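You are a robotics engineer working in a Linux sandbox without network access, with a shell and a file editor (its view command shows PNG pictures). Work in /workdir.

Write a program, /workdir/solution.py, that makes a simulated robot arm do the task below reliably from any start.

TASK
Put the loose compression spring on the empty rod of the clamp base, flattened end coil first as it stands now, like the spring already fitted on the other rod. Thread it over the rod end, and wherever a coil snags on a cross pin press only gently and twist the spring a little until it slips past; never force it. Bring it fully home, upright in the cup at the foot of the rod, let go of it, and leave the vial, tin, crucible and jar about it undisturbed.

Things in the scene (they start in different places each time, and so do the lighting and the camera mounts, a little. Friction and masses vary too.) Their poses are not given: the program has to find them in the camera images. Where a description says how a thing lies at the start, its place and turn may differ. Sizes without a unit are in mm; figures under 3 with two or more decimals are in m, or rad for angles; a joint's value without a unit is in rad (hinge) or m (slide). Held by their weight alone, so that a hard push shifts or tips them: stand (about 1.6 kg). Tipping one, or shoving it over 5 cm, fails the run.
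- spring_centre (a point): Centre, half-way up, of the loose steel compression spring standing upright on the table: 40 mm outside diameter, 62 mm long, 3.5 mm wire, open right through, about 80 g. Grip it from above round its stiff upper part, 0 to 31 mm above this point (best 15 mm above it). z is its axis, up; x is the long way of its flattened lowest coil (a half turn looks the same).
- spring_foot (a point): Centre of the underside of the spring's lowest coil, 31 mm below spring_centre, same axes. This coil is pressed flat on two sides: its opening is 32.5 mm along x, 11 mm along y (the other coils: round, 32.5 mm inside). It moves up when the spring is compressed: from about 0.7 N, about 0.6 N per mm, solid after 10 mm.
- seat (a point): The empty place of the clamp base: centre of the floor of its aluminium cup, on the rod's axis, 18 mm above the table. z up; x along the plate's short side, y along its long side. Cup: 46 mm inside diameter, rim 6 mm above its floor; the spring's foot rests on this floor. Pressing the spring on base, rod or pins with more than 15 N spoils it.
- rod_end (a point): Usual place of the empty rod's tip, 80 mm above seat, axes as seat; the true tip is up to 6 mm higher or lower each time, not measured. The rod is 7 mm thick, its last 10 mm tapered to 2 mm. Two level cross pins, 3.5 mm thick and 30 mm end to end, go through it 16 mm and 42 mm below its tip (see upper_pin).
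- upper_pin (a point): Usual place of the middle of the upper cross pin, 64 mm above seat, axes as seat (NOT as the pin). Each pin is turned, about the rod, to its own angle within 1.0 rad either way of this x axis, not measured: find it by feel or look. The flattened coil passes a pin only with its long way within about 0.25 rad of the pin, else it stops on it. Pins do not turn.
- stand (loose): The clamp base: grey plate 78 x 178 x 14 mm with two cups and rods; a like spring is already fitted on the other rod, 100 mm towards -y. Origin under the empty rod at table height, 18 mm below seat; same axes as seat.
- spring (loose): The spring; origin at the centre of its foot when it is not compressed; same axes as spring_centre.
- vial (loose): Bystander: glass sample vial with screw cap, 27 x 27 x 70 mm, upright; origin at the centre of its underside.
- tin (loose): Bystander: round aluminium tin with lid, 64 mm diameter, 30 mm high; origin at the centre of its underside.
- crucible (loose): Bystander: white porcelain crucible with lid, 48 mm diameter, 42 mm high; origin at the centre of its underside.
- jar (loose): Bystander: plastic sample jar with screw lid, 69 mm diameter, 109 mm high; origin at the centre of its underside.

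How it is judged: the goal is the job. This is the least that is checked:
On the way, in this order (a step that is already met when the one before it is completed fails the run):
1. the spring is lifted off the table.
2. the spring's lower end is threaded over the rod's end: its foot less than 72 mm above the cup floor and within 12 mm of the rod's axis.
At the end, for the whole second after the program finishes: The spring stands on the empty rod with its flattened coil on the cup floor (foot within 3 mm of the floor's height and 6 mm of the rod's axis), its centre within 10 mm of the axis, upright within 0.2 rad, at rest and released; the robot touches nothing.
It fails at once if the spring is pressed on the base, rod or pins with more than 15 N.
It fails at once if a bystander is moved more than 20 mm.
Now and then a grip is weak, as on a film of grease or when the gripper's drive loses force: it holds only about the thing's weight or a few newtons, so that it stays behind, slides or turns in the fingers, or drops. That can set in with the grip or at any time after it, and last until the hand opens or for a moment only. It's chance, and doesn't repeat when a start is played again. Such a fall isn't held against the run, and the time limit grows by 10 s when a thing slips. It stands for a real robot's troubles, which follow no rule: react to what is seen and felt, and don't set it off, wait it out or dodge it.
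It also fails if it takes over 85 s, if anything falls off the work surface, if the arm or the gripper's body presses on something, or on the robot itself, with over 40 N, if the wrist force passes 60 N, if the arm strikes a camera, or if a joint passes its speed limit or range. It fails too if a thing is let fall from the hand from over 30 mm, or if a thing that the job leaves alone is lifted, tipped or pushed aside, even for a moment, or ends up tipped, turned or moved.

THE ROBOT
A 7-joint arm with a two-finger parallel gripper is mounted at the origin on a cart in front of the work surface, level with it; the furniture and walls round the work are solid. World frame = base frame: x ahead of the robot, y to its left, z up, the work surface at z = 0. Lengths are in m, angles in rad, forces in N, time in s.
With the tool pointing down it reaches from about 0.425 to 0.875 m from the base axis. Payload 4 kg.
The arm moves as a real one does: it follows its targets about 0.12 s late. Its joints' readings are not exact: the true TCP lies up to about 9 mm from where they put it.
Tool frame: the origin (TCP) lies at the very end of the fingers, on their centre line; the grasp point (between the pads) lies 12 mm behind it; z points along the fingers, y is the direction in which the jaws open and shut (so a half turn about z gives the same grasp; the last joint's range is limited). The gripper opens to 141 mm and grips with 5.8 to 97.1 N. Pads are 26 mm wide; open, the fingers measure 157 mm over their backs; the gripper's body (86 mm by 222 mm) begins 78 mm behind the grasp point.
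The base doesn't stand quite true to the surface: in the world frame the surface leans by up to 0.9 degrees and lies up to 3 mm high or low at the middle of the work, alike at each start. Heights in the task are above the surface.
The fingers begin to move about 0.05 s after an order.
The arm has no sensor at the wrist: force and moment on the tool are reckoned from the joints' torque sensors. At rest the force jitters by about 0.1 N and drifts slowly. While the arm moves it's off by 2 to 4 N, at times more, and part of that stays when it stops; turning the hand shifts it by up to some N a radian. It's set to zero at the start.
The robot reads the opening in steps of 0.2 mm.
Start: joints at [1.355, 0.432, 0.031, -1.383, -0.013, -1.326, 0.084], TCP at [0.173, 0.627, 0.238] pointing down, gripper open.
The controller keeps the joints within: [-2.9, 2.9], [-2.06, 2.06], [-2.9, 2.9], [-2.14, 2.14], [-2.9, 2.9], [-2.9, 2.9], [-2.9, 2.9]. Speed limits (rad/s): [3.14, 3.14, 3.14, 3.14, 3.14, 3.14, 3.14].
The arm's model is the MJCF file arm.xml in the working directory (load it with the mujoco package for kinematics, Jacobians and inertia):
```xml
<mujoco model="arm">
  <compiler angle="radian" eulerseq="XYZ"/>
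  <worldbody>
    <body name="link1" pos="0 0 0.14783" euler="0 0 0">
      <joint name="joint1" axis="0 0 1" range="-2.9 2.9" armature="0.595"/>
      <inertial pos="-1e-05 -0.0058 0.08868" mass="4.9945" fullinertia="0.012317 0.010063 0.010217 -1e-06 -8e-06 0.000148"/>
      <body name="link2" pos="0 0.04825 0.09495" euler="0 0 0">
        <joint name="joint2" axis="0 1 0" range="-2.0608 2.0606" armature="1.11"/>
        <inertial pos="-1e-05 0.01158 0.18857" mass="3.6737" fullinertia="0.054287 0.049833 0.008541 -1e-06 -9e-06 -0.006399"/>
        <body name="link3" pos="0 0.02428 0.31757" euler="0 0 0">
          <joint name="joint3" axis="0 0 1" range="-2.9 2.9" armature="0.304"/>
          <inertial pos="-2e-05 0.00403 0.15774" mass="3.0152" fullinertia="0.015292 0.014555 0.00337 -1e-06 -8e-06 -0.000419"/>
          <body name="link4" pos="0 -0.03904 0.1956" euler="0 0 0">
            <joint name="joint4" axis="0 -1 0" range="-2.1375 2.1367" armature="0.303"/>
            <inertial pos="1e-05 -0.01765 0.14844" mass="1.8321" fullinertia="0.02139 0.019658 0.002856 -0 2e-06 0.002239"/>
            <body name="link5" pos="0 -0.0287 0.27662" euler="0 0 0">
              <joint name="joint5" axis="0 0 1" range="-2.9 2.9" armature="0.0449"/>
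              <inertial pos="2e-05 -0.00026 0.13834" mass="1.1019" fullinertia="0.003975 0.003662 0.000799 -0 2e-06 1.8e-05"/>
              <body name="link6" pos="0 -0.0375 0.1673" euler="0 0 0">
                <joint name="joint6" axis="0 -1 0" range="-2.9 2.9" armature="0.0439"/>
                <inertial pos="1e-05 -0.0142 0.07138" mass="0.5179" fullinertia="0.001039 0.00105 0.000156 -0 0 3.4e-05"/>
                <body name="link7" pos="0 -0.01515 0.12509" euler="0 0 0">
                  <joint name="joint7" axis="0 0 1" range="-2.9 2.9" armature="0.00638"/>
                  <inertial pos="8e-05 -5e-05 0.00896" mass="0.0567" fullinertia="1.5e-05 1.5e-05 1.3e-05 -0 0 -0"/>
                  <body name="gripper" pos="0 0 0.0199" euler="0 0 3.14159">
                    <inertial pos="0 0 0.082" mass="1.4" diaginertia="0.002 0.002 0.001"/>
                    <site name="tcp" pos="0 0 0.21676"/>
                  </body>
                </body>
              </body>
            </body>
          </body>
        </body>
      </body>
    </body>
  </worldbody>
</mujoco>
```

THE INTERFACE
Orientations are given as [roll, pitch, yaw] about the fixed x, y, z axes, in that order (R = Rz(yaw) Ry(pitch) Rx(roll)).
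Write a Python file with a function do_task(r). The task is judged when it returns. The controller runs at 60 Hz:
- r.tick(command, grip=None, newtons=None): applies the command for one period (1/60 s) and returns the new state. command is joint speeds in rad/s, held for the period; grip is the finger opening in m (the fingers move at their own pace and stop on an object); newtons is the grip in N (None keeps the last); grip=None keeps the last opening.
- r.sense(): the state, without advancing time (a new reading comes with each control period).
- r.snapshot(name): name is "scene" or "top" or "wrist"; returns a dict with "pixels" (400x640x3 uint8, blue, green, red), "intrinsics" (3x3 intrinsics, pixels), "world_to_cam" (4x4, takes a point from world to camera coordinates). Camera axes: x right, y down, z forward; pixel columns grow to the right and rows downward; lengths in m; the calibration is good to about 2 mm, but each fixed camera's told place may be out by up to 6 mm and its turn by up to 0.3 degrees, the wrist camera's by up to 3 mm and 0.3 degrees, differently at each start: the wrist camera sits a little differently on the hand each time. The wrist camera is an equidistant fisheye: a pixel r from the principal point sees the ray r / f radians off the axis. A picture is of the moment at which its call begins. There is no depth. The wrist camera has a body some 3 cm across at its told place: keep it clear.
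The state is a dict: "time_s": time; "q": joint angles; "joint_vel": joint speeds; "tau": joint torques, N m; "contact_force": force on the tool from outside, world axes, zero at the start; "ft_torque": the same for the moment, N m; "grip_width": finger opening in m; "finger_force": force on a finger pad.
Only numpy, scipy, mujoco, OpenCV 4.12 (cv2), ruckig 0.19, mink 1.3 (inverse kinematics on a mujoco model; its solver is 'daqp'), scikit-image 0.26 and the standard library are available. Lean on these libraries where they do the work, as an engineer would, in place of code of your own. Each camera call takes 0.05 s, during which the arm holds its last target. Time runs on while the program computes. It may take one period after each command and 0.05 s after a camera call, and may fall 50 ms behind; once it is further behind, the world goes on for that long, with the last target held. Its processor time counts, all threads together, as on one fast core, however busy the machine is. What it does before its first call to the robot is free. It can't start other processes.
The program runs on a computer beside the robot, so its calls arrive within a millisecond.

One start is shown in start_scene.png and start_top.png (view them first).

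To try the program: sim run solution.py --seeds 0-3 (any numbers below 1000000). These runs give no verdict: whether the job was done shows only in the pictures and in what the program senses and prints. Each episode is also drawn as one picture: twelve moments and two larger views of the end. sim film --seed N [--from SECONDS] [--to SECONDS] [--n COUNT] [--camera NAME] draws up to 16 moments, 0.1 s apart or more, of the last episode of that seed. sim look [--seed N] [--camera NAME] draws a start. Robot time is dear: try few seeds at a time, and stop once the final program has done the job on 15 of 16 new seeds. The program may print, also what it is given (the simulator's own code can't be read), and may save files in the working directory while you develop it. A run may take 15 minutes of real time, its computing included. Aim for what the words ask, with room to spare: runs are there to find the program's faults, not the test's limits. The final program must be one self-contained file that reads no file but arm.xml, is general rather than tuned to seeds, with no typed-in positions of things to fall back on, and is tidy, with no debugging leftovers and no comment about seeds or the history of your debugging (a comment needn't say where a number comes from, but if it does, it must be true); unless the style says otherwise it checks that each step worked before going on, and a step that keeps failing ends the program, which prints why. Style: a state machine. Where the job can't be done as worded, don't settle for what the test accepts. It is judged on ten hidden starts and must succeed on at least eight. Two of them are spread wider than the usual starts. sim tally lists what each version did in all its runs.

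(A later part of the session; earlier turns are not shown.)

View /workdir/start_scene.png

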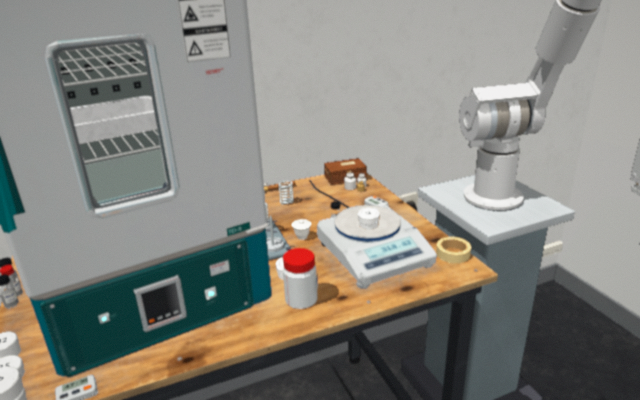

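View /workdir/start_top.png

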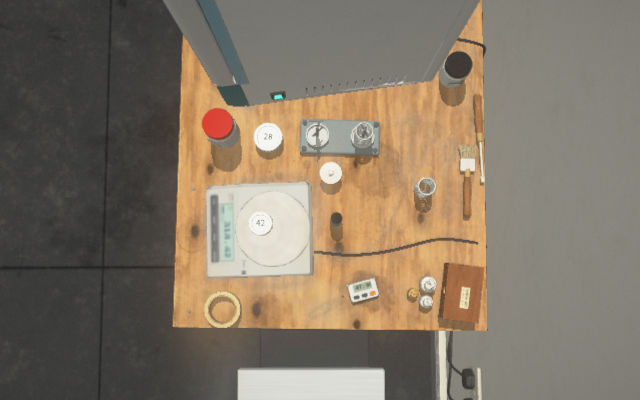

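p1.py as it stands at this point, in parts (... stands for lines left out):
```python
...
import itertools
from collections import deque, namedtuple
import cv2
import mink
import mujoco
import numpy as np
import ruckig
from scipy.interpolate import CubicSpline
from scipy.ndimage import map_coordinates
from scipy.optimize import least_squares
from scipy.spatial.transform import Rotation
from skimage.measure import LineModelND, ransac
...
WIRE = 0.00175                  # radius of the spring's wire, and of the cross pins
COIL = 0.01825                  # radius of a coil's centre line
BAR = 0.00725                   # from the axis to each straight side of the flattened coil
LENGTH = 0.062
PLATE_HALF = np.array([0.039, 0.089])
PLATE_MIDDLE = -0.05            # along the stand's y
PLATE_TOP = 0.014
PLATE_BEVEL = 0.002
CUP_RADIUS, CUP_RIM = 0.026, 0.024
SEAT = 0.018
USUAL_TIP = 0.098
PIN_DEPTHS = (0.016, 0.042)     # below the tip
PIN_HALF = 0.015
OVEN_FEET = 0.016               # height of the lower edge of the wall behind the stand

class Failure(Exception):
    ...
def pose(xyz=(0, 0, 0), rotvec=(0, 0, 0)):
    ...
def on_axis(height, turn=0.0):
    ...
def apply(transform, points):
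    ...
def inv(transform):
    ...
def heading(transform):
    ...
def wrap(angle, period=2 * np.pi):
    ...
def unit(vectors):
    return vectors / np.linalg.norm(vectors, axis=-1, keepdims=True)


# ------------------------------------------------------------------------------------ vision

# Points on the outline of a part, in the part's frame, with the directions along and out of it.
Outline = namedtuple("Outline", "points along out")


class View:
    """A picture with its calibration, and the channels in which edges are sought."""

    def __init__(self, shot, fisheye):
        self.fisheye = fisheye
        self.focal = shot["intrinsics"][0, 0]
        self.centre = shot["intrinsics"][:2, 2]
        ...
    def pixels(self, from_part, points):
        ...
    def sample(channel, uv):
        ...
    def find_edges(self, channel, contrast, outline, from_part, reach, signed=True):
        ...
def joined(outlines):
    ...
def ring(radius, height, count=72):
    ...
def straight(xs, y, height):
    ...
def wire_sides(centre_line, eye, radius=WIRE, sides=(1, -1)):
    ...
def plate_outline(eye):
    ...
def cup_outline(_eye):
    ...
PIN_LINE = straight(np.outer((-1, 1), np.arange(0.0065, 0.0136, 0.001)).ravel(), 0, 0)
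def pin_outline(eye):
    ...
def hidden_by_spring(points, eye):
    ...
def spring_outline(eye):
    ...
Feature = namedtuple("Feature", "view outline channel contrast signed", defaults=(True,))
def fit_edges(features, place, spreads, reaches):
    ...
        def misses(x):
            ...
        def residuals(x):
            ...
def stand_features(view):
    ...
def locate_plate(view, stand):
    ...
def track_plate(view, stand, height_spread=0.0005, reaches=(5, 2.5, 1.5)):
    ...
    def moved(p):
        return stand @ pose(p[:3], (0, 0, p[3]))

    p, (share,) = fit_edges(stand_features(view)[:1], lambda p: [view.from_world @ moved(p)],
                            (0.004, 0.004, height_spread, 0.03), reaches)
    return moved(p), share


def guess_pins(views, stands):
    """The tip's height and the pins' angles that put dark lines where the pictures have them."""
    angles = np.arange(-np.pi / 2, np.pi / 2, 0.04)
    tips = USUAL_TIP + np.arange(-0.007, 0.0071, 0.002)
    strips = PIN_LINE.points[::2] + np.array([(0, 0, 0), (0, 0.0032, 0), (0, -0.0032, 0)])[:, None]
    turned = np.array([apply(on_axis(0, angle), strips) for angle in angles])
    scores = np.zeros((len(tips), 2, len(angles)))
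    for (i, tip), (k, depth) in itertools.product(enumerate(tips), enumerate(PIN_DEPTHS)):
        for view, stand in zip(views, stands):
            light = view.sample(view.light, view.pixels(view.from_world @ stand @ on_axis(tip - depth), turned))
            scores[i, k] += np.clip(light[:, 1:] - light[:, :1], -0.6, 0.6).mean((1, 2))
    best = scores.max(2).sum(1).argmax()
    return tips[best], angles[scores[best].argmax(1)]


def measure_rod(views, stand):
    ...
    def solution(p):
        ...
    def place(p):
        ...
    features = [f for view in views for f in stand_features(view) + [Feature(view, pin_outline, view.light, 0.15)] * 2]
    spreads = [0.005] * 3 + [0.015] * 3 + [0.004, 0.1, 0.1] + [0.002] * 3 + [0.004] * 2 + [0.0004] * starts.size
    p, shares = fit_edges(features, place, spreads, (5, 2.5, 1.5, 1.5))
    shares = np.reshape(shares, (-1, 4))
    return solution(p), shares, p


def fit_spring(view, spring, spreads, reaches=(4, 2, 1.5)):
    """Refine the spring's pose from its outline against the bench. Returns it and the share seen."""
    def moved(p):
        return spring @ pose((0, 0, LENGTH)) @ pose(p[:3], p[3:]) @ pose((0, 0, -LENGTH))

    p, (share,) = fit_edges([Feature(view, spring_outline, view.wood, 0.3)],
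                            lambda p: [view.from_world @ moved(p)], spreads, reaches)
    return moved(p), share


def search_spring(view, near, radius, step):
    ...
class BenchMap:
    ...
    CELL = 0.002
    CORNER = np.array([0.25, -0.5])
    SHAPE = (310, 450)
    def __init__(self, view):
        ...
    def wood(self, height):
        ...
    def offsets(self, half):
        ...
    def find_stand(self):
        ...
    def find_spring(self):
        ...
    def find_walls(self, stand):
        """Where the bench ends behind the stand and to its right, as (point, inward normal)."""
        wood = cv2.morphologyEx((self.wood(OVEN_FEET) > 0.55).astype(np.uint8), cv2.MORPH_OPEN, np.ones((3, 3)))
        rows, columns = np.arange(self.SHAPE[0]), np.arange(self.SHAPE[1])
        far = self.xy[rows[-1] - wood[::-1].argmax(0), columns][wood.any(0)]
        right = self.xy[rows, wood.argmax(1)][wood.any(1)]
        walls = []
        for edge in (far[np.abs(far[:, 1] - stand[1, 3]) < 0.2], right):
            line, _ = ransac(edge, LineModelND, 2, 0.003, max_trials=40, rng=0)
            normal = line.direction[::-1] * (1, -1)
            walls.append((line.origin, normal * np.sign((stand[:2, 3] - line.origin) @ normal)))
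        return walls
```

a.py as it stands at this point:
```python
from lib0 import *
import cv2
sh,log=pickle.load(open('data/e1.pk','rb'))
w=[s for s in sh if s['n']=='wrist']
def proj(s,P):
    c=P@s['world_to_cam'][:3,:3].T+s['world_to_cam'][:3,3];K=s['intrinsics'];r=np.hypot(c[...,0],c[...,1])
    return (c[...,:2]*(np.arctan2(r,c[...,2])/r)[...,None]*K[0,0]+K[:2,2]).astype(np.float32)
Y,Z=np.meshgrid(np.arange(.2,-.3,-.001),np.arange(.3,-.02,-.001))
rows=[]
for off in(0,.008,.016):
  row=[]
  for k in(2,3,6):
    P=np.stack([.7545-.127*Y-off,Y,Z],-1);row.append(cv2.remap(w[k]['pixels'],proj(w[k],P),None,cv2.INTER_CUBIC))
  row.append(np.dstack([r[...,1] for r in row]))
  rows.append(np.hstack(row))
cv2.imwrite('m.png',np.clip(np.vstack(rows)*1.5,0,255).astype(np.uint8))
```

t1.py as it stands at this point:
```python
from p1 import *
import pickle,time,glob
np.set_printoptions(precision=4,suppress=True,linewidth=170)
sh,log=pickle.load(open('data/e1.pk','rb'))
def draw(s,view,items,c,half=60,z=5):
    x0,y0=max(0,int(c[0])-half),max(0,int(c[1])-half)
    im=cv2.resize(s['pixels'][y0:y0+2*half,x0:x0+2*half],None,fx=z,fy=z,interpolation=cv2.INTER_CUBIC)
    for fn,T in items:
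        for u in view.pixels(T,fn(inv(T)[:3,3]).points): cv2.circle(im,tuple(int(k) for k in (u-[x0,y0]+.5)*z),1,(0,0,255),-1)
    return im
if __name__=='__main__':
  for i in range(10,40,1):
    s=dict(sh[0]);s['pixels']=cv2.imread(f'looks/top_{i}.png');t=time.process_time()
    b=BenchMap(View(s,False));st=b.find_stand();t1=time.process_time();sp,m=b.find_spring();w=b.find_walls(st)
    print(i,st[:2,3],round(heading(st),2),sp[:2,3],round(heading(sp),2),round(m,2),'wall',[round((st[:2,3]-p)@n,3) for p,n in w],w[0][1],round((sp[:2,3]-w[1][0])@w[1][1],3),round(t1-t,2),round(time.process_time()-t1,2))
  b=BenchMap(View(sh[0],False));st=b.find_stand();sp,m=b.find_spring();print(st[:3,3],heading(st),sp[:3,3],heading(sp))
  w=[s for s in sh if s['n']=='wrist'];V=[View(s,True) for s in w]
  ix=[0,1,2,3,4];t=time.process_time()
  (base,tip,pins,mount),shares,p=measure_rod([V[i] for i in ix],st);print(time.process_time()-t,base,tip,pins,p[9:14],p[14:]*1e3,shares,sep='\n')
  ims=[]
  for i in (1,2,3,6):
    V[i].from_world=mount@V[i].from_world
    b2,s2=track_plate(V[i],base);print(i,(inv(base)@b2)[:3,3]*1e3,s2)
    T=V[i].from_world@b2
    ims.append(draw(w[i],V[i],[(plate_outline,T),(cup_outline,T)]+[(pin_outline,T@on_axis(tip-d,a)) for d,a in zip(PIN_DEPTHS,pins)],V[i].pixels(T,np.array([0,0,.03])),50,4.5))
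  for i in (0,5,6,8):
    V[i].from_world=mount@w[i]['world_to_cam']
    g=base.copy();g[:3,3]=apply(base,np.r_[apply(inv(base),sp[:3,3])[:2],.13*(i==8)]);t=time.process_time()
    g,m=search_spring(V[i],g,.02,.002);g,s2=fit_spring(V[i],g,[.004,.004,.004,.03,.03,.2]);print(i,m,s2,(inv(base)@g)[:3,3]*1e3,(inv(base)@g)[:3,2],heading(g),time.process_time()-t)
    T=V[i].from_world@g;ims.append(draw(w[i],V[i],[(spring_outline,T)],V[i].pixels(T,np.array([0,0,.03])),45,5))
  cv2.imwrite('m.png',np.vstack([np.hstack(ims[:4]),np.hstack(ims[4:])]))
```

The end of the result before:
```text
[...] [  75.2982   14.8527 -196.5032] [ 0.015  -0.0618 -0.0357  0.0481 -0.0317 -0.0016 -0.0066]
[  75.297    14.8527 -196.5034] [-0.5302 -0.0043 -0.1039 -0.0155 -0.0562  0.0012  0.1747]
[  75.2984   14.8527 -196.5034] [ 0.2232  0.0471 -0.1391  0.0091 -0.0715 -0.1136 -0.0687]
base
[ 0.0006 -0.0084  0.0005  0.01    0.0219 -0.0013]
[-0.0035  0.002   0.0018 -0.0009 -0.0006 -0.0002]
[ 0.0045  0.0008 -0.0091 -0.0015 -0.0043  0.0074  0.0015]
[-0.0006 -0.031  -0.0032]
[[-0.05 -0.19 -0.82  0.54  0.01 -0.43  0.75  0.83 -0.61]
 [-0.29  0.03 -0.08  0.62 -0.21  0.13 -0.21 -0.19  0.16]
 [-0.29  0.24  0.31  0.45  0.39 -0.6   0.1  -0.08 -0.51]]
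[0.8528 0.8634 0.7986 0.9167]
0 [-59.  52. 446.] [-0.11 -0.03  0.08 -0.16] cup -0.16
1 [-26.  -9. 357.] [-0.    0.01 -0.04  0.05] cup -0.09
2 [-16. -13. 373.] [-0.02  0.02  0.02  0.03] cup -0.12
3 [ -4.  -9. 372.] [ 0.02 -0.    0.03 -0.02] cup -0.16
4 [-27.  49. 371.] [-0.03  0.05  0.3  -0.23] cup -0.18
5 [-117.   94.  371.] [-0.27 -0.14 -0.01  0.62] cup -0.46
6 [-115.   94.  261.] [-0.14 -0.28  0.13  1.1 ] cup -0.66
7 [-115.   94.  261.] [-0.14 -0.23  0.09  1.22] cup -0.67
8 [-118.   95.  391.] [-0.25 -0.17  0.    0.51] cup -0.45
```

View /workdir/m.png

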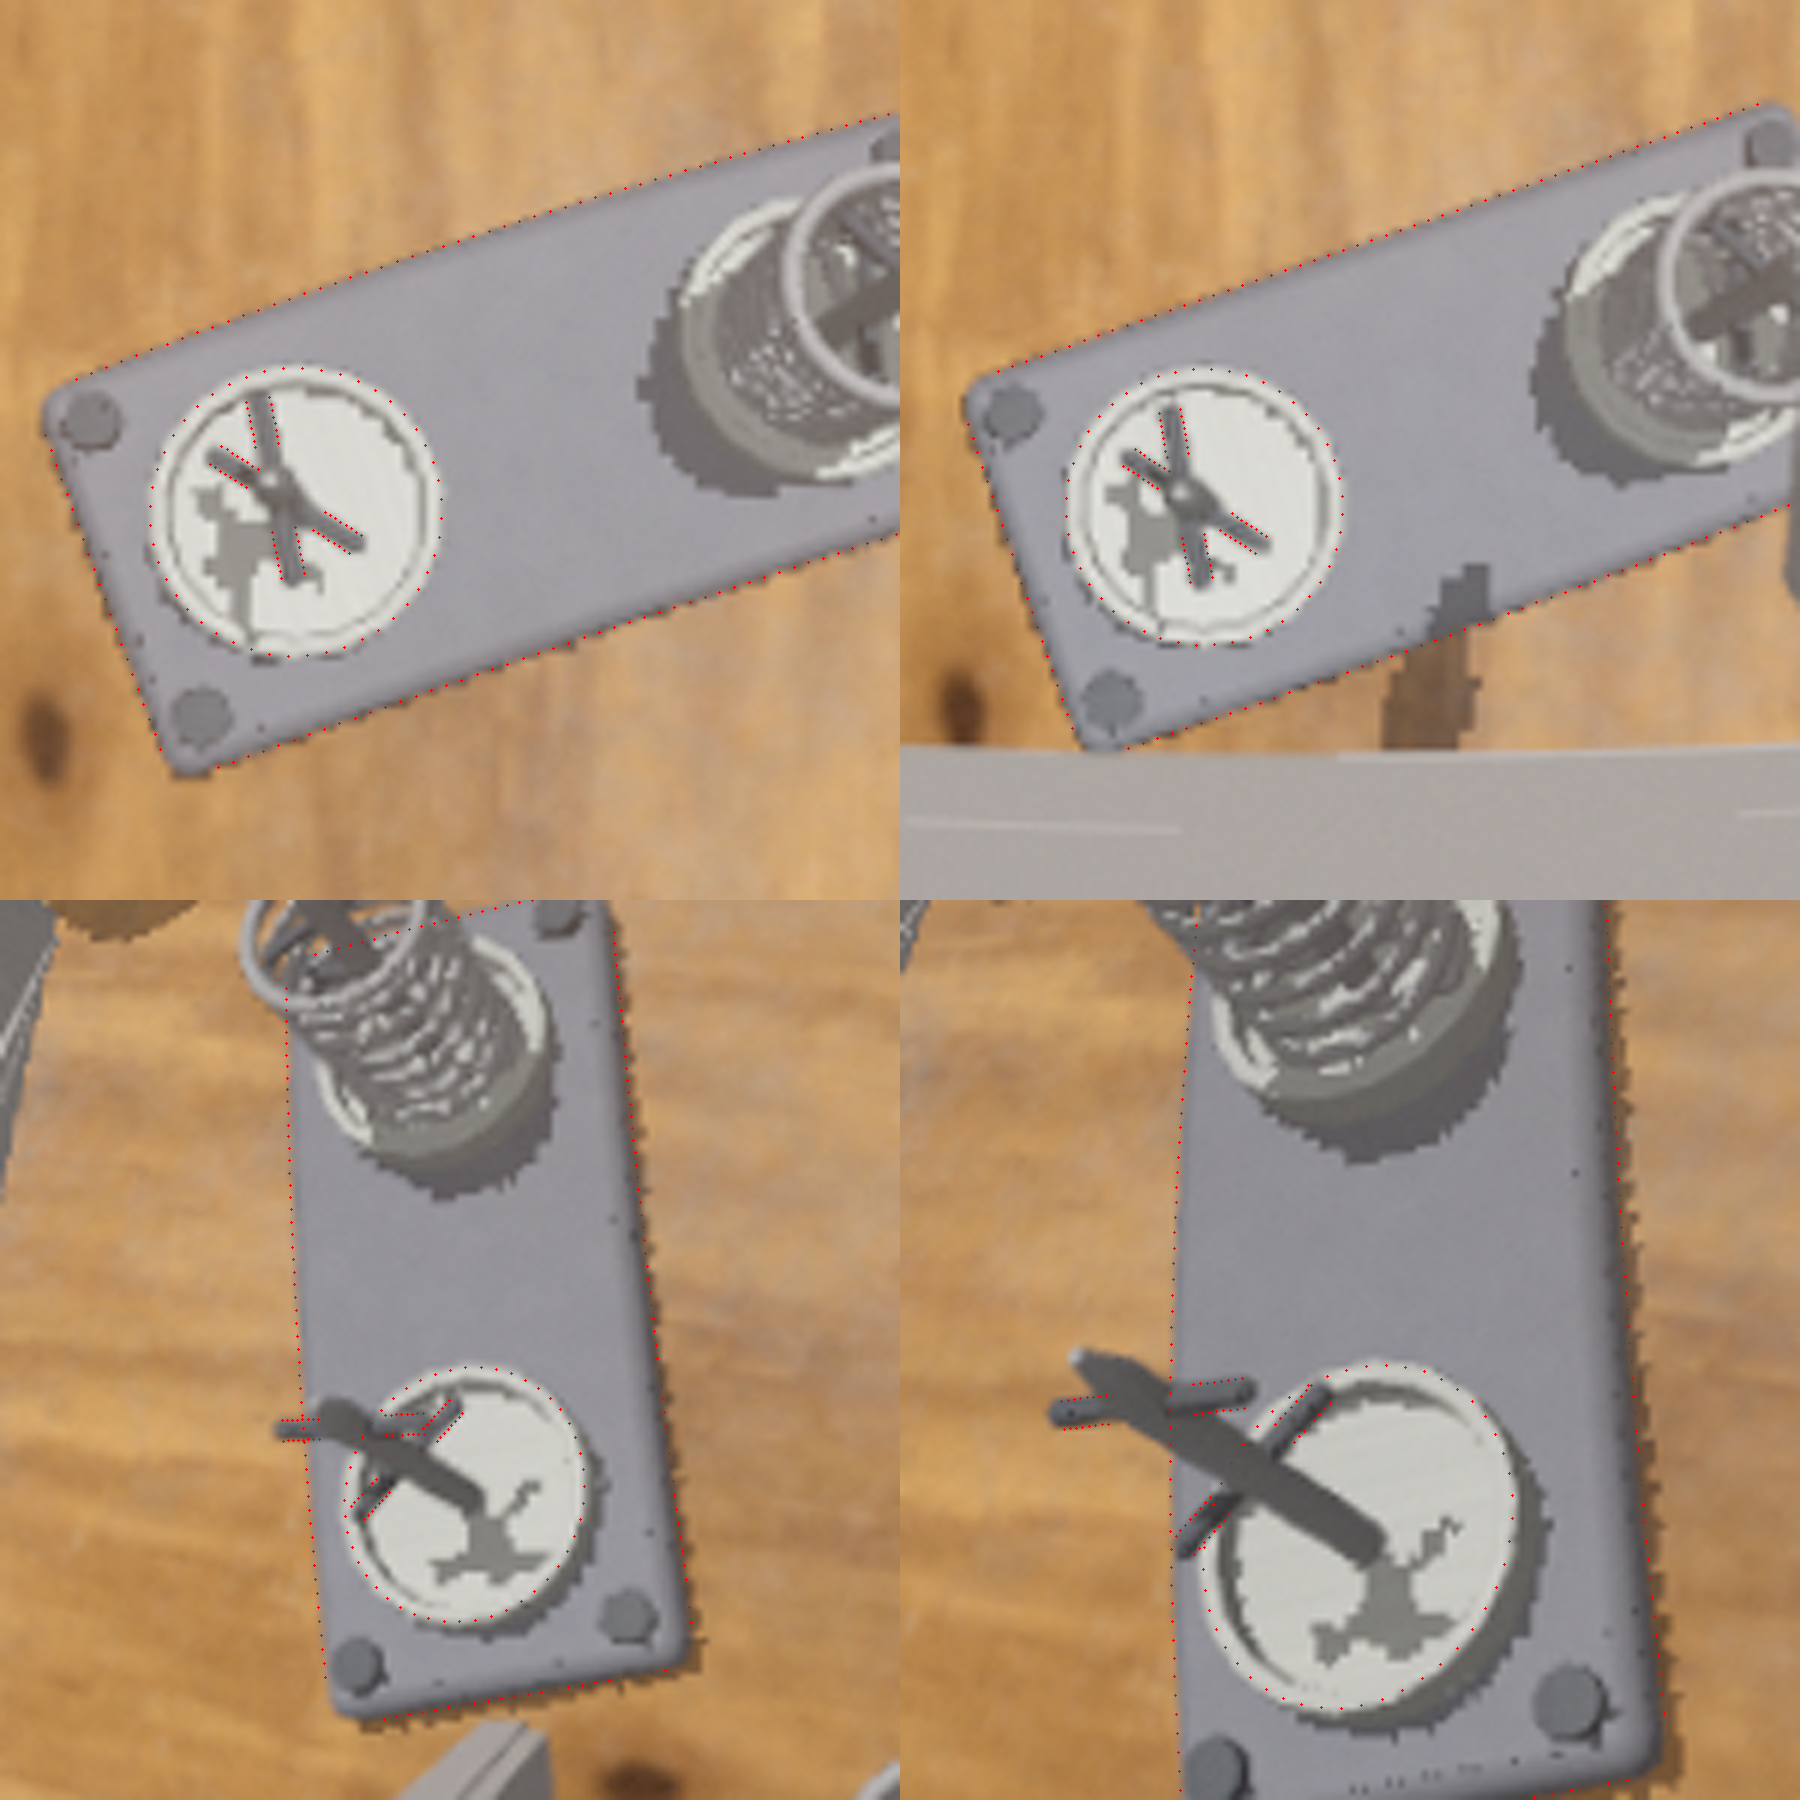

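```bash
cd /workdir; python - <<'E'
s=open('p1.py').read()
s=s.replace("PLATE_BEVEL = 0.002","PLATE_BEVEL = 0.003").replace("CUP_RADIUS, CUP_RIM = 0.026,","CUP_RADIUS, CUP_RIM = 0.0258,")
a=s.index("def guess_pins");b=s.index("def fit_spring")
s=s[:a]+'''def pin_poses(rod):
    return [on_axis(rod.tip - depth, angle) for depth, angle in zip(PIN_DEPTHS, rod.pins)]


def guess_pins(views, stands):
    """The tip's height and the pins' angles that put dark lines where the pictures have them."""
    angles = np.arange(-np.pi / 2, np.pi / 2, 0.04)
    tips = USUAL_TIP + np.arange(-0.007, 0.0071, 0.002)
    strips = PIN_LINE.points[::2] + np.outer(np.arange(-5, 6) * 0.001, (0, 1, 0))[:, None]
    turned = np.array([apply(on_axis(0, angle), strips) for angle in angles])
    scores = np.zeros((len(tips), 2, len(angles), 5))
    for (i, tip), (k, depth) in itertools.product(enumerate(tips), enumerate(PIN_DEPTHS)):
        for view, stand in zip(views, stands):
            light = view.sample(view.light, view.pixels(view.from_world @ stand @ on_axis(tip - depth), turned))
            for beside in (light[:, :-6], light[:, 6:]):
                scores[i, k] += np.clip(beside - light[:, 3:-3], -0.6, 0.6).mean(2)
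    scores = scores.max(3)      # over sideways shifts, as the rod's lean is not known yet
    best = scores.max(2).sum(1).argmax()
    return Rod(tips[best], angles[scores[best].argmax(1)])


def measure_rod(views, stands):
    """Fit the stand, its rod and the error of the wrist camera's mounting to several views at once."""
    guess = guess_pins(views, stands)
    middle = stands[0].copy()
    middle[:3, 3] = np.mean([stand[:3, 3] for stand in stands], axis=0)

    def solution(p):
        return middle @ pose(p[:3], p[3:6]), Rod(guess.tip + p[6], guess.pins + p[7:9]), pose(p[9:12])

    def place(p):
        stand, rod, mount = solution(p)
        parts = [np.eye(4)] * 2 + pin_poses(rod)
        slacks = p[12:].reshape(-1, 3)      # the arm's own error in each view
        cameras = [mount @ view.from_world @ pose(slack) @ stand for view, slack in zip(views, slacks)]
        return [camera @ part for camera in cameras for part in parts]

    features = [feature for view in views
                for feature in stand_features(view) + [Feature(view, pin_outline, view.light, 0.12)] * 2]
    spreads = [0.005] * 3 + [0.015] * 3 + [0.004, 0.1, 0.1] + [0.002] * 3 + [0.0004] * 3 * len(views)
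    p, shares = fit_edges(features, place, spreads, (4, 2.5, 1.5, 1.5))
    return *solution(p), np.reshape(shares, (-1, 4)).mean(0)


def track_rod(view, stand, rod, spring):
    """Refine the stand's pose in a view down the bore of the spring, which hides part of it."""
    def pin_through_bore(pin):
        to_spring = inv(spring) @ stand @ pin

        def outline(eye):
            whole = pin_outline(eye)
            free = ~np.any([hidden_by_spring(apply(to_spring, whole.points + k * whole.out), apply(to_spring, eye))
                            for k in (-0.0015, 0.0005, 0.0025)], axis=0)
            return Outline(*(field[free] for field in whole))
        return Feature(view, outline, view.light, 0.15)

    def moved(p):
        return stand @ pose(p[:3], p[3:])

    stand, _ = track_plate(view, stand, 0.002, (7, 3))
    pins = pin_poses(rod)
    features = stand_features(view)[:1] + [pin_through_bore(pin) for pin in pins]
    p, shares = fit_edges(features, lambda p: [view.from_world @ moved(p) @ part for part in [np.eye(4)] + pins],
                          (0.002, 0.002, 0.001, 0.003, 0.003, 0.01), (1.5, 1.5))
    return moved(p), shares


'''+s[b:]
s=s.replace('''Outline = namedtuple("Outline", "points along out")
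''','''Outline = namedtuple("Outline", "points along out")
# The height of the rod's tip and the angles of the upper and lower pin, in the stand's frame.
Rod = namedtuple("Rod", "tip pins")
''')
s=s.replace('''        return walls
''','''        return walls

    def find_obstacles(self, stand, spring):
        """What stands on the bench, as (height, map of distances), taking each for the tallest of its width."""
        def disc(diameter):
            return cv2.getStructuringElement(cv2.MORPH_ELLIPSE, (round(diameter / self.CELL) | 1,) * 2)

        def distances(mask):
            return self.CELL * cv2.distanceTransform((mask == 0).astype(np.uint8), cv2.DIST_L2, 5)

        things = self.wood(0) < 0.5
        on_stand = (self.xy - stand[:2, 3]) @ stand[:2, :2] - (0, PLATE_MIDDLE)
        things &= (np.abs(on_stand) > PLATE_HALF + 0.012).any(2)
        things &= np.linalg.norm(self.xy - spring[:2, 3], axis=2) > 0.034
        for point, normal in self.find_walls(stand):
            things &= (self.xy - point) @ normal > 0.008
        small, middling, large = (cv2.morphologyEx(things.astype(np.uint8), cv2.MORPH_OPEN, disc(width))
                                  for width in (0.018, 0.042, 0.070))
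        slim = cv2.morphologyEx(small & ~middling, cv2.MORPH_OPEN, disc(0.018))
        return [(0.045, distances(middling)), (0.072, distances(slim)), (0.112, distances(large))]
''')
open('p1.py','w').write(s)
E
cat > p2.py <<'E'


# ---------------------------------------------------------------------------------- the hand

GRASP_POINT = np.array([0, 0, -0.012])      # in the tool frame
GRIP_HEIGHT = 0.048                         # of the grasp point above the spring's foot
OPENING = 0.062
GRIP_NEWTONS = 15.0
LEAN = 0.385                                # puts the wrist camera above the grasp point
CARRY = 0.118                               # height of the spring's foot in transit
HOVER = 0.100                               # lift of the open hand above its grasp


def hand_on_spring(turn, lean):
    """The tool's pose in the frame of the spring it grips."""
    return on_axis(GRIP_HEIGHT, turn) @ pose(rotvec=(0, -lean, 0)) @ pose(rotvec=(np.pi, 0, 0)) @ pose(-GRASP_POINT)


def box(xs, ys, zs):
    """Points on the lower face and the corners of a box in the tool frame."""
    lower = itertools.product(*(np.linspace(*span, 2 + int((span[1] - span[0]) / 0.02)) for span in (xs, ys)), zs[1:])
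    return np.array([*lower, *itertools.product(xs, ys, zs[:1])])


HAND_BODY = np.concatenate([
    box((-0.028, 0.028), (-0.112, 0.112), (-0.213, -0.100)),    # housing
    box((-0.020, 0.020), (-0.085, 0.085), (-0.100, -0.090)),    # finger slides
    box((-0.062, -0.028), (-0.020, 0.020), (-0.125, -0.088)),   # fitting on the back
    box((0.058, 0.093), (-0.003, 0.033), (-0.214, -0.179))])    # wrist camera
FINGERS = np.concatenate([box((-0.013, 0.013), (-OPENING / 2 - 0.008, OPENING / 2 + 0.008), (-0.01, 0)),
                          box((-0.015, 0.015), (-OPENING / 2 - 0.016, OPENING / 2 + 0.016), (-0.09, -0.04))])
HAND = np.concatenate([HAND_BODY, FINGERS])
WRIST, WRIST_RADIUS = np.array([0, 0, -0.362]), 0.095


class Room:
    """The walls and obstacles, as the top camera saw them, and the hand's distance from them."""

    def __init__(self, bench, stand, spring):
        self.walls = bench.find_walls(stand)
        self.obstacles = bench.find_obstacles(stand, spring)
        self.seen_stand = stand
        self.shift = np.zeros(3)

    def register(self, stand):
        """Move everything to where the arm, with its own errors, finds the stand."""
        self.shift = stand[:3, 3] - self.seen_stand[:3, 3]

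    def wall_gaps(self, tool):
        hand, wrist = (apply(tool, points)[..., :2] - self.shift[:2] for points in (HAND, WRIST))
        return np.array([min(((hand - point) @ normal).min(), (wrist - point) @ normal - WRIST_RADIUS) + behind
                         for (point, normal), behind in zip(self.walls, (0, SIDE_WALL_GAP))])

    def clearance(self, tool, at_rod=False):
        points = apply(tool, HAND) - self.shift
        cells = ((points[:, :2] - BenchMap.CORNER) / BenchMap.CELL).T
        beside = [(height, map_coordinates(distances, cells, order=0, mode="nearest"))
                  for height, distances in self.obstacles]
        for rod in apply(self.seen_stand, np.array([(0, 2 * PLATE_MIDDLE, 0), (0, 0, 0)]))[:1 if at_rod else 2]:
            off_axis = np.linalg.norm(points[:, :2] - rod[:2], axis=1)
            beside.append((USUAL_TIP + 0.006, np.maximum(off_axis - COIL - WIRE, 0)))
        gaps = [np.hypot(gap, np.maximum(points[:, 2] - height, 0)).min() for height, gap in beside]
        return min(*gaps, *self.wall_gaps(tool))

    def keep_off_walls(self, tool, gap):
        for (_, normal), have in zip(self.walls, self.wall_gaps(tool)):
            tool = pose((*normal * max(gap - have, 0), 0)) @ tool
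        return tool


# ------------------------------------------------------------------------------------ motion

TICK = 1 / 60
LAG_TICKS = 7
JOINT_SPEEDS = np.array([1.3, 1.2, 1.3, 1.3, 1.6, 1.6, 2.0])


class Kinematics:
    """Turns straight moves of the hand into joint paths."""

    def __init__(self):
        model = mujoco.MjModel.from_xml_path("arm.xml")
        self.arm = mink.Configuration(model)
        self.reach = mink.FrameTask("tcp", "site", position_cost=1.0, orientation_cost=0.3)
        self.tasks = [self.reach, mink.DampingTask(model, 0.004 * np.array([1.5, 1, 2, 1, 1, 1, 0.4]))]
        self.limits = [mink.ConfigurationLimit(model, min_distance_from_limits=0.04)]

    def tool(self, q):
        self.arm.update(q)
        return self.arm.get_transform_frame_to_world("tcp", "site").as_matrix()

    def solve(self, tool, q):
        self.arm.update(q)
        self.reach.set_target(mink.SE3.from_matrix(tool))
        for _ in range(12):
            step = mink.solve_ik(self.arm, self.tasks, 1.0, "daqp", limits=self.limits)
            self.arm.integrate_inplace(step / max(1, np.abs(step).max() / 0.2), 1.0)
            if np.linalg.norm(self.reach.compute_error(self.arm)) < 3e-5:
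                return self.arm.q.copy()
        return None

    def line(self, q, goal, turn=None, room=None):
        """Joint angles from q to the goal pose, or None. With a room, the way bends round its walls."""
        start = self.tool(q)
        if turn is None:
            turn = wrap(heading(goal) - heading(start))
        rest = Rotation.from_matrix((inv(start) @ on_axis(0, -turn) @ goal)[:3, :3]).as_rotvec()
        here, there = apply(start, GRASP_POINT), apply(goal, GRASP_POINT)
        count = 2 + int(max(np.linalg.norm(there - here) / 0.025, abs(turn) / 0.15, np.linalg.norm(rest) / 0.1))
        path = [q]
        for s in np.linspace(0, 1, count + 1)[1:]:
            tool = on_axis(0, s * turn) @ start @ pose(rotvec=s * rest)
            tool[:3, 3] = here + s * (there - here) - tool[:3, :3] @ GRASP_POINT
            if room and s < 1:
                ends = np.interp(s, (0, 1), [room.wall_gaps(end).min() for end in (start, goal)])
                tool = room.keep_off_walls(tool, min(ends, 0.035))
            path.append(self.solve(tool, path[-1]))
            if path[-1] is None:
                return None
        return np.array(path)

    def route(self, q, goal, room):
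        """A path through free space, turning whichever way the last joint allows."""
        turn = wrap(heading(goal) - heading(self.tool(q)))
        for way in (turn, turn - np.copysign(2 * np.pi, turn)):
            if abs(q[6] - way) < 3.8:
                path = self.line(q, goal, way, room)
                if path is not None:
                    return path
        return None


class Arm:
    """Follows joint paths, trimming out the servos' standing error, and works the gripper."""

    def __init__(self, robot, kinematics):
        self.robot, self.kinematics = robot, kinematics
        self.state = robot.sense()
        self.q = self.state["q"].copy()     # the joint angles wanted
        self.sent = self.q.copy()
        self.trim = np.zeros(7)
        self.wanted = deque([self.q] * (LAG_TICKS + 1), maxlen=LAG_TICKS + 1)
        self.lifts = deque([0.0], maxlen=4)
        self.opening = None

    def tick(self, q=None):
        if q is not None:
            self.q = q
        self.wanted.append(self.q)
        if np.abs(self.q - self.wanted[0]).max() < 0.15 * LAG_TICKS * TICK:
            self.trim = np.clip(self.trim + 3.0 * TICK * (self.wanted[0] - self.state["q"]), -0.012, 0.012)
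        target = self.q + self.trim
        self.state = self.robot.tick((target - self.sent) / TICK, self.opening, GRIP_NEWTONS)
        self.sent = target
        self.lifts.append(self.state["contact_force"][2])

    def wait(self, seconds):
        for _ in range(round(seconds / TICK)):
            self.tick()

    def lift_force(self):
        return np.mean(self.lifts)

    def tool(self):
        return self.kinematics.tool(self.state["q"])

    def follow(self, path, speed, stop=None, ramp=0.35):
        """Run a path. Returns False, halted where the arm then is, if stop() becomes true."""
        if path is None:
            raise Failure("the arm cannot reach there")
        places = np.array([self.kinematics.tool(q)[:3, 3] for q in path])
        spans = np.maximum(np.linalg.norm(np.diff(places, axis=0), axis=1) / speed,
                           (np.abs(np.diff(path, axis=0)) / JOINT_SPEEDS).max(1))
        knots = np.r_[0, np.cumsum(spans + 1e-5)]
        curve = CubicSpline(knots, path)
        timing, profile = ruckig.InputParameter(1), ruckig.Trajectory(1)
        timing.target_position, timing.max_velocity = [knots[-1]], [1.0]
        timing.max_acceleration, timing.max_jerk = [1 / ramp], [3 / ramp ** 2]
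        ruckig.Ruckig(1).calculate(timing, profile)
        for t in np.arange(TICK, profile.duration + TICK, TICK):
            self.tick(curve(profile.at_time(min(t, profile.duration))[0][0]))
            if stop and stop():
                if speed < 0.05:
                    self.tick(self.wanted[0])
                return False
        return True

    def move(self, goal, speed, stop=None, ramp=0.35):
        return self.follow(self.kinematics.line(self.q, goal), speed, stop, ramp)

    def rise(self, height, speed, stop=None):
        return self.move(pose((0, 0, height)) @ self.kinematics.tool(self.q), speed, stop)

    def set_fingers(self, opening):
        """Order the opening and wait until the fingers have stopped."""
        self.opening = opening
        widths = deque(maxlen=10)
        for _ in range(round(2.5 / TICK)):
            self.tick()
            widths.append(self.state["grip_width"])
            if len(widths) == widths.maxlen and np.ptp(widths) < 0.0003:
                break

    def holding(self):
        return 0.034 < self.state["grip_width"] < 0.044


# ---------------------------------------------------------------------------------- planning

# The hand's pose in the spring's frame, and the spring's turns in the stand's frame at the two pins.
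Plan = namedtuple("Plan", "hand turns clearance")


def pin_turns(rod):
    """Pairs of turns that pass both pins, with the twist between them made either way round."""
    twist = wrap(rod.pins[1] - rod.pins[0], np.pi)
    pairs = []
    for way in (twist, twist - np.copysign(np.pi, twist)):
        if abs(way) < 2.0:
            spare = np.clip(way / 2, -0.06, 0.06)
            pairs.append(np.array([rod.pins[0] + spare, rod.pins[0] + way - spare]))
    return pairs


def plan_grasp(kinematics, room, q, spring, stand, rod):
    """The grasp with most room both at the spring and through the whole twist on the rod, or None."""
    between = rod.tip - BETWEEN_PINS
    options = []
    for turns, lean, facing in itertools.product(pin_turns(rod), (LEAN, LEAN - 0.1, LEAN + 0.1),
                                                 np.arange(-12, 12) * np.pi / 12):
        facing += np.arctan2(*-room.walls[0][1][::-1])
        hand = hand_on_spring(facing - heading(stand) - turns.mean(), lean)
        stops = [stand @ on_axis(height, turn) @ hand for height, turn in
                 ((CARRY, turns[0]), (between, turns[0]), (between, turns.mean()), (between, turns[1]), (SEAT, turns[1]))]
        at_rod = min(room.wall_gaps(stop).min() for stop in stops[1:4])
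        if at_rod < MIN_CLEARANCE:
            continue
        at_rod = min(at_rod, *(room.clearance(stops[k], at_rod=True) for k in (1, 4)))
        for flip in (0, np.pi):
            grasp = spring @ on_axis(0, flip) @ hand
            gap = min(at_rod, room.clearance(grasp))
            cost = (-min(gap, 0.025) - 0.2 * min(at_rod, 0.04) + 0.06 * abs(lean - LEAN) + 0.002 * abs(wrap(facing))
                    + 0.001 * abs(wrap(heading(grasp))) + 0.002 * np.ptp(turns))
            if gap > MIN_CLEARANCE:
                options.append((cost, grasp, stops, Plan(hand, turns, gap)))
    for _, grasp, stops, plan in sorted(options, key=lambda option: option[0]):
        above = pose((0, 0, HOVER)) @ grasp
        if not all(map(within_reach, [grasp, *stops])):
            continue
        end = q
        for goal, free in [(above, True), (grasp, False), (above, False), (stops[0], True)] + [(s, False) for s in stops[1:]]:
            path = kinematics.route(end, goal, room) if free else kinematics.line(end, goal)
            if path is None:
                break
            end = path[-1]
        else:
            return grasp, plan
    return None


def within_reach(tool):
    """A quick test that the wrist is not nearer the shoulder than the elbow can fold."""
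    return np.linalg.norm(apply(tool, WRIST) - (0, 0, 0.243)) > 0.47


SIDE_WALL_GAP = 0.02
BETWEEN_PINS = 0.032
MIN_CLEARANCE = 0.006
E
cat > t3.py <<'E'
exec(open('p1.py').read()+open('p2.py').read())
import pickle,time
np.set_printoptions(precision=3,suppress=True,linewidth=170)
sh,log=pickle.load(open('data/e1.pk','rb'))
# side wall from two views of the trunking
def plane(s,a,b):
    C=inv(s['world_to_cam']);r=[C[:3,:3]@inv(s['intrinsics'])@[*u,1] for u in(a,b)];n=np.cross(*r);return n,n@C[:3,3]
cv2.imwrite('m.png',np.hstack([cv2.resize(sh[0]['pixels'][280:400,400:520],None,fx=6,fy=6),cv2.resize(cv2.imread('pics/look_8.png')[160:400,380:640],(780,720))]))
K=Kinematics();rng=np.random.default_rng(0);q0=np.array([-0.16,0.31,-0.04,-1.84,0.14,-0.62,-0.29])
n=bad=0
for i in range(10,40):
    s=dict(sh[0]);s['pixels']=cv2.imread(f'looks/top_{i}.png')
    b=BenchMap(View(s,False));st=b.find_stand();sp,m=b.find_spring();t=time.process_time();room=Room(b,st,sp);o=f'{time.process_time()-t:.2f} '
    for k in range(5):
        t=time.process_time();rod=Rod(.098,rng.uniform(-1,1,2));r=plan_grasp(K,room,q0,sp@on_axis(0,rng.uniform(-2,2)),st,rod);n+=1;bad+=r is None
        o+=f'| {time.process_time()-t:.1f}s '+('NONE' if r is None else f'{r[1].clearance*1e3:.0f}mm l{np.arccos(-r[1].hand[2,2]):.2f} g{heading(r[0]):.1f} p{heading(st@on_axis(0,r[1].turns.mean())@r[1].hand):.1f} t{np.ptp(r[1].turns):.1f}')
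    print(i,o)
print(bad,n)
E
OMP_NUM_THREADS=1 python t3.py
```

View /workdir/m.png

```text
10 0.07 | 0.1s 29mm l0.38 g-1.3 p0.1 t0.6| 0.0s NONE| 0.1s 21mm l0.28 g0.2 p0.1 t0.1| 0.1s 33mm l0.38 g0.5 p-0.1 t0.1| 0.1s NONE
11 0.06 | 0.1s 11mm l0.49 g-2.6 p0.1 t1.3| 0.1s 8mm l0.38 g2.5 p0.6 t0.1| 0.0s NONE| 0.1s 23mm l0.38 g2.7 p0.4 t0.3| 0.1s 33mm l0.38 g-2.7 p0.1 t0.5
12 0.07 | 0.1s 14mm l0.28 g1.9 p0.1 t0.5| 0.1s 24mm l0.38 g2.4 p0.1 t0.3| 0.1s 9mm l0.28 g1.6 p0.1 t0.7| 0.1s 27mm l0.38 g2.8 p0.1 t0.3| 0.1s 32mm l0.49 g3.0 p0.1 t0.4
13 0.07 | 0.1s 16mm l0.49 g1.3 p0.1 t1.2| 0.1s 8mm l0.49 g2.1 p0.1 t1.4| 0.1s 18mm l0.49 g2.1 p0.1 t1.2| 0.1s 28mm l0.38 g0.9 p-0.1 t0.3| 0.1s 24mm l0.49 g2.2 p0.1 t1.0
14 0.04 | 0.1s 25mm l0.38 g-1.8 p-0.6 t0.3| 0.1s 29mm l0.38 g-2.1 p0.1 t0.4| 0.1s 28mm l0.38 g-1.8 p0.4 t1.5| 0.1s 26mm l0.38 g-1.7 p-0.6 t0.9| 0.1s 26mm l0.38 g3.0 p0.1 t0.9
15 0.06 | 0.1s 25mm l0.38 g2.4 p0.1 t0.3| 0.1s 24mm l0.49 g-2.1 p0.1 t0.9| 0.1s 14mm l0.28 g1.3 p-0.1 t0.0| 0.1s 21mm l0.49 g-2.0 p0.1 t0.5| 0.0s NONE
16 0.05 | 0.1s 27mm l0.38 g3.1 p0.4 t0.0| 0.1s 32mm l0.38 g-2.7 p0.1 t0.1| 0.1s 11mm l0.49 g-2.3 p0.1 t1.5| 0.0s 34mm l0.38 g-2.0 p0.1 t0.6| 0.0s 32mm l0.38 g-2.3 p0.1 t0.1
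17 0.05 | 0.1s 38mm l0.38 g0.8 p-1.2 t0.1| 0.1s 26mm l0.38 g0.7 p-0.1 t1.3| 0.1s 25mm l0.38 g0.7 p-0.9 t1.3| 0.1s 29mm l0.38 g1.0 p-0.7 t0.4| 0.1s 25mm l0.38 g1.0 p-0.7 t1.4
18 0.08 | 0.1s 24mm l0.38 g2.9 p-0.1 t0.1| 0.0s 23mm l0.38 g0.8 p0.6 t0.5| 0.1s 22mm l0.38 g2.4 p-0.1 t1.2| 0.0s 28mm l0.38 g1.2 p-0.1 t0.5| 0.1s 24mm l0.38 g3.0 p0.1 t0.4
19 0.05 | 0.0s 19mm l0.38 g-2.4 p0.1 t0.7| 0.1s 9mm l0.49 g-2.8 p0.1 t1.1| 0.0s NONE| 0.0s NONE| 0.0s NONE
20 0.05 | 0.0s 11mm l0.28 g3.0 p-0.1 t0.6| 0.0s 22mm l0.38 g2.0 p0.1 t0.6| 0.1s 6mm l0.39 g1.0 p0.1 t1.4| 0.0s 20mm l0.38 g1.7 p0.4 t0.5| 0.0s 21mm l0.38 g1.8 p0.1 t0.9
21 0.05 | 0.1s 28mm l0.38 g-2.7 p-0.4 t0.0| 0.1s 36mm l0.38 g-2.1 p-0.2 t0.6| 0.1s 31mm l0.38 g-2.7 p-0.2 t1.2| 0.1s 24mm l0.38 g2.0 p-0.2 t0.0| 0.1s 24mm l0.38 g2.1 p-0.2 t0.0
22 0.05 | 0.1s 19mm l0.38 g-2.0 p-0.7 t1.1| 0.1s 41mm l0.28 g0.7 p-1.0 t0.0| 0.1s 30mm l0.28 g0.5 p0.4 t0.9| 0.0s 24mm l0.38 g0.6 p0.1 t0.6| 0.0s 28mm l0.28 g0.5 p1.1 t0.7
23 0.06 | 0.1s 15mm l0.38 g-2.1 p2.7 t1.0| 0.1s 9mm l0.38 g2.7 p-2.3 t0.7| 0.1s 16mm l0.38 g-2.1 p2.2 t0.9| 0.1s 15mm l0.28 g2.8 p1.1 t0.0| 0.1s 15mm l0.38 g3.0 p1.6 t0.7
24 0.05 | 0.1s 29mm l0.38 g2.6 p-0.4 t0.3| 0.1s 35mm l0.38 g1.1 p0.1 t1.2| 0.0s 39mm l0.38 g2.3 p-0.2 t0.7| 0.1s 33mm l0.38 g1.7 p-0.4 t0.2| 0.0s 26mm l0.38 g1.0 p0.6 t0.0
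25 0.05 | 0.0s 33mm l0.38 g-1.6 p0.1 t0.2| 0.0s 34mm l0.38 g-2.4 p0.1 t0.6| 0.1s 33mm l0.38 g-2.0 p0.1 t0.0| 0.0s 23mm l0.28 g-1.2 p-0.2 t0.9| 0.0s 37mm l0.38 g-1.8 p-0.2 t0.5
26 0.04 | 0.1s 22mm l0.38 g-2.2 p0.1 t1.5| 0.0s 29mm l0.38 g-1.8 p-0.1 t0.5| 0.0s 23mm l0.38 g-1.4 p-0.4 t0.4| 0.1s 38mm l0.38 g-2.6 p0.1 t0.8| 0.1s 30mm l0.38 g-2.8 p-0.1 t0.3
27 0.04 | 0.0s 21mm l0.49 g-1.9 p0.1 t0.8| 0.0s 29mm l0.38 g-2.3 p0.1 t0.0| 0.0s NONE| 0.0s 29mm l0.38 g-2.7 p0.1 t0.0| 0.0s NONE
28 0.04 | 0.1s 29mm l0.38 g-2.1 p-0.9 t0.1| 0.1s 24mm l0.38 g-1.8 p-0.9 t0.1| 0.1s 24mm l0.38 g-1.8 p-1.2 t0.7| 0.1s 33mm l0.38 g-2.1 p-0.4 t0.8| 0.1s 36mm l0.38 g-1.6 p-0.4 t0.8
29 0.04 | 0.0s 22mm l0.38 g2.1 p0.4 t0.7| 0.0s 35mm l0.38 g0.7 p0.1 t0.8| 0.0s 29mm l0.38 g0.7 p-0.2 t0.7| 0.0s 21mm l0.38 g2.1 p-0.2 t0.2| 0.0s 32mm l0.38 g0.9 p-0.4 t0.4
30 0.04 | 0.0s 35mm l0.38 g1.0 p0.1 t0.5| 0.0s 37mm l0.38 g1.0 p-0.2 t0.2| 0.0s 29mm l0.38 g1.9 p0.1 t0.4| 0.0s 13mm l0.38 g0.8 p0.6 t0.2| 0.0s 17mm l0.28 g0.6 p0.4 t0.5
31 0.04 | 0.1s 22mm l0.28 g1.9 p0.1 t1.1| 0.1s 23mm l0.38 g2.8 p0.1 t1.2| 0.0s 27mm l0.38 g-2.6 p0.1 t0.7| 0.0s 35mm l0.38 g-1.8 p0.1 t0.6| 0.0s 27mm l0.38 g2.2 p0.4 t0.5
32 0.04 | 0.0s 10mm l0.38 g0.2 p0.1 t1.4| 0.0s 31mm l0.28 g-0.5 p0.1 t0.2| 0.0s 26mm l0.38 g-1.1 p0.1 t0.3| 0.0s 15mm l0.38 g-1.5 p0.1 t1.0| 0.0s 33mm l0.38 g0.4 p0.1 t0.0
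33 0.04 | 0.1s 32mm l0.38 g-3.0 p-1.5 t0.2| 0.1s 27mm l0.28 g-2.6 p0.1 t1.8| 0.1s 33mm l0.38 g-2.9 p-1.5 t0.8| 0.1s 27mm l0.38 g-2.3 p-1.2 t0.2| 0.1s 23mm l0.38 g-2.1 p-1.5 t1.0
34 0.05 | 0.0s 33mm l0.38 g1.3 p0.4 t0.4| 0.0s 11mm l0.49 g2.6 p-0.6 t0.2| 0.0s NONE| 0.0s 33mm l0.38 g1.3 p-0.1 t0.6| 0.0s 26mm l0.38 g2.1 p0.1 t0.9
35 0.04 | 0.1s 30mm l0.28 g0.7 p0.1 t1.2| 0.0s 33mm l0.38 g-1.0 p-0.2 t0.1| 0.1s 17mm l0.38 g-2.0 p0.1 t1.5| 0.0s 33mm l0.38 g0.2 p0.4 t0.0| 0.0s 24mm l0.38 g-1.9 p-0.2 t0.6
36 0.06 | 0.1s 33mm l0.38 g-2.3 p0.1 t0.0| 0.0s NONE| 0.1s 24mm l0.49 g-2.6 p0.1 t1.2| 0.1s 28mm l0.38 g3.1 p0.4 t0.3| 0.1s 33mm l0.38 g-2.2 p0.1 t0.1
37 0.05 | 0.0s NONE| 0.1s 27mm l0.38 g3.0 p0.1 t0.7| 0.1s 32mm l0.38 g-2.6 p0.1 t0.4| 0.1s 33mm l0.38 g-1.9 p0.1 t0.2| 0.1s 35mm l0.38 g3.0 p0.1 t0.4
38 0.06 | 0.1s 31mm l0.38 g-0.9 p-0.2 t0.5| 0.1s 24mm l0.38 g-1.9 p-0.2 t0.7| 0.1s 33mm l0.38 g-0.9 p0.1 t0.1| 0.1s 23mm l0.38 g-1.9 p-0.2 t0.3| 0.1s 24mm l0.38 g-1.9 p-0.4 t0.1
39 0.06 | 0.1s 13mm l0.28 g-2.3 p0.4 t0.0| 0.1s 20mm l0.38 g2.2 p0.1 t0.8| 0.1s 14mm l0.49 g1.9 p0.1 t1.4| 0.1s 24mm l0.38 g1.2 p0.4 t0.5| 0.1s 7mm l0.38 g-3.1 p-0.1 t0.3
12 150
```

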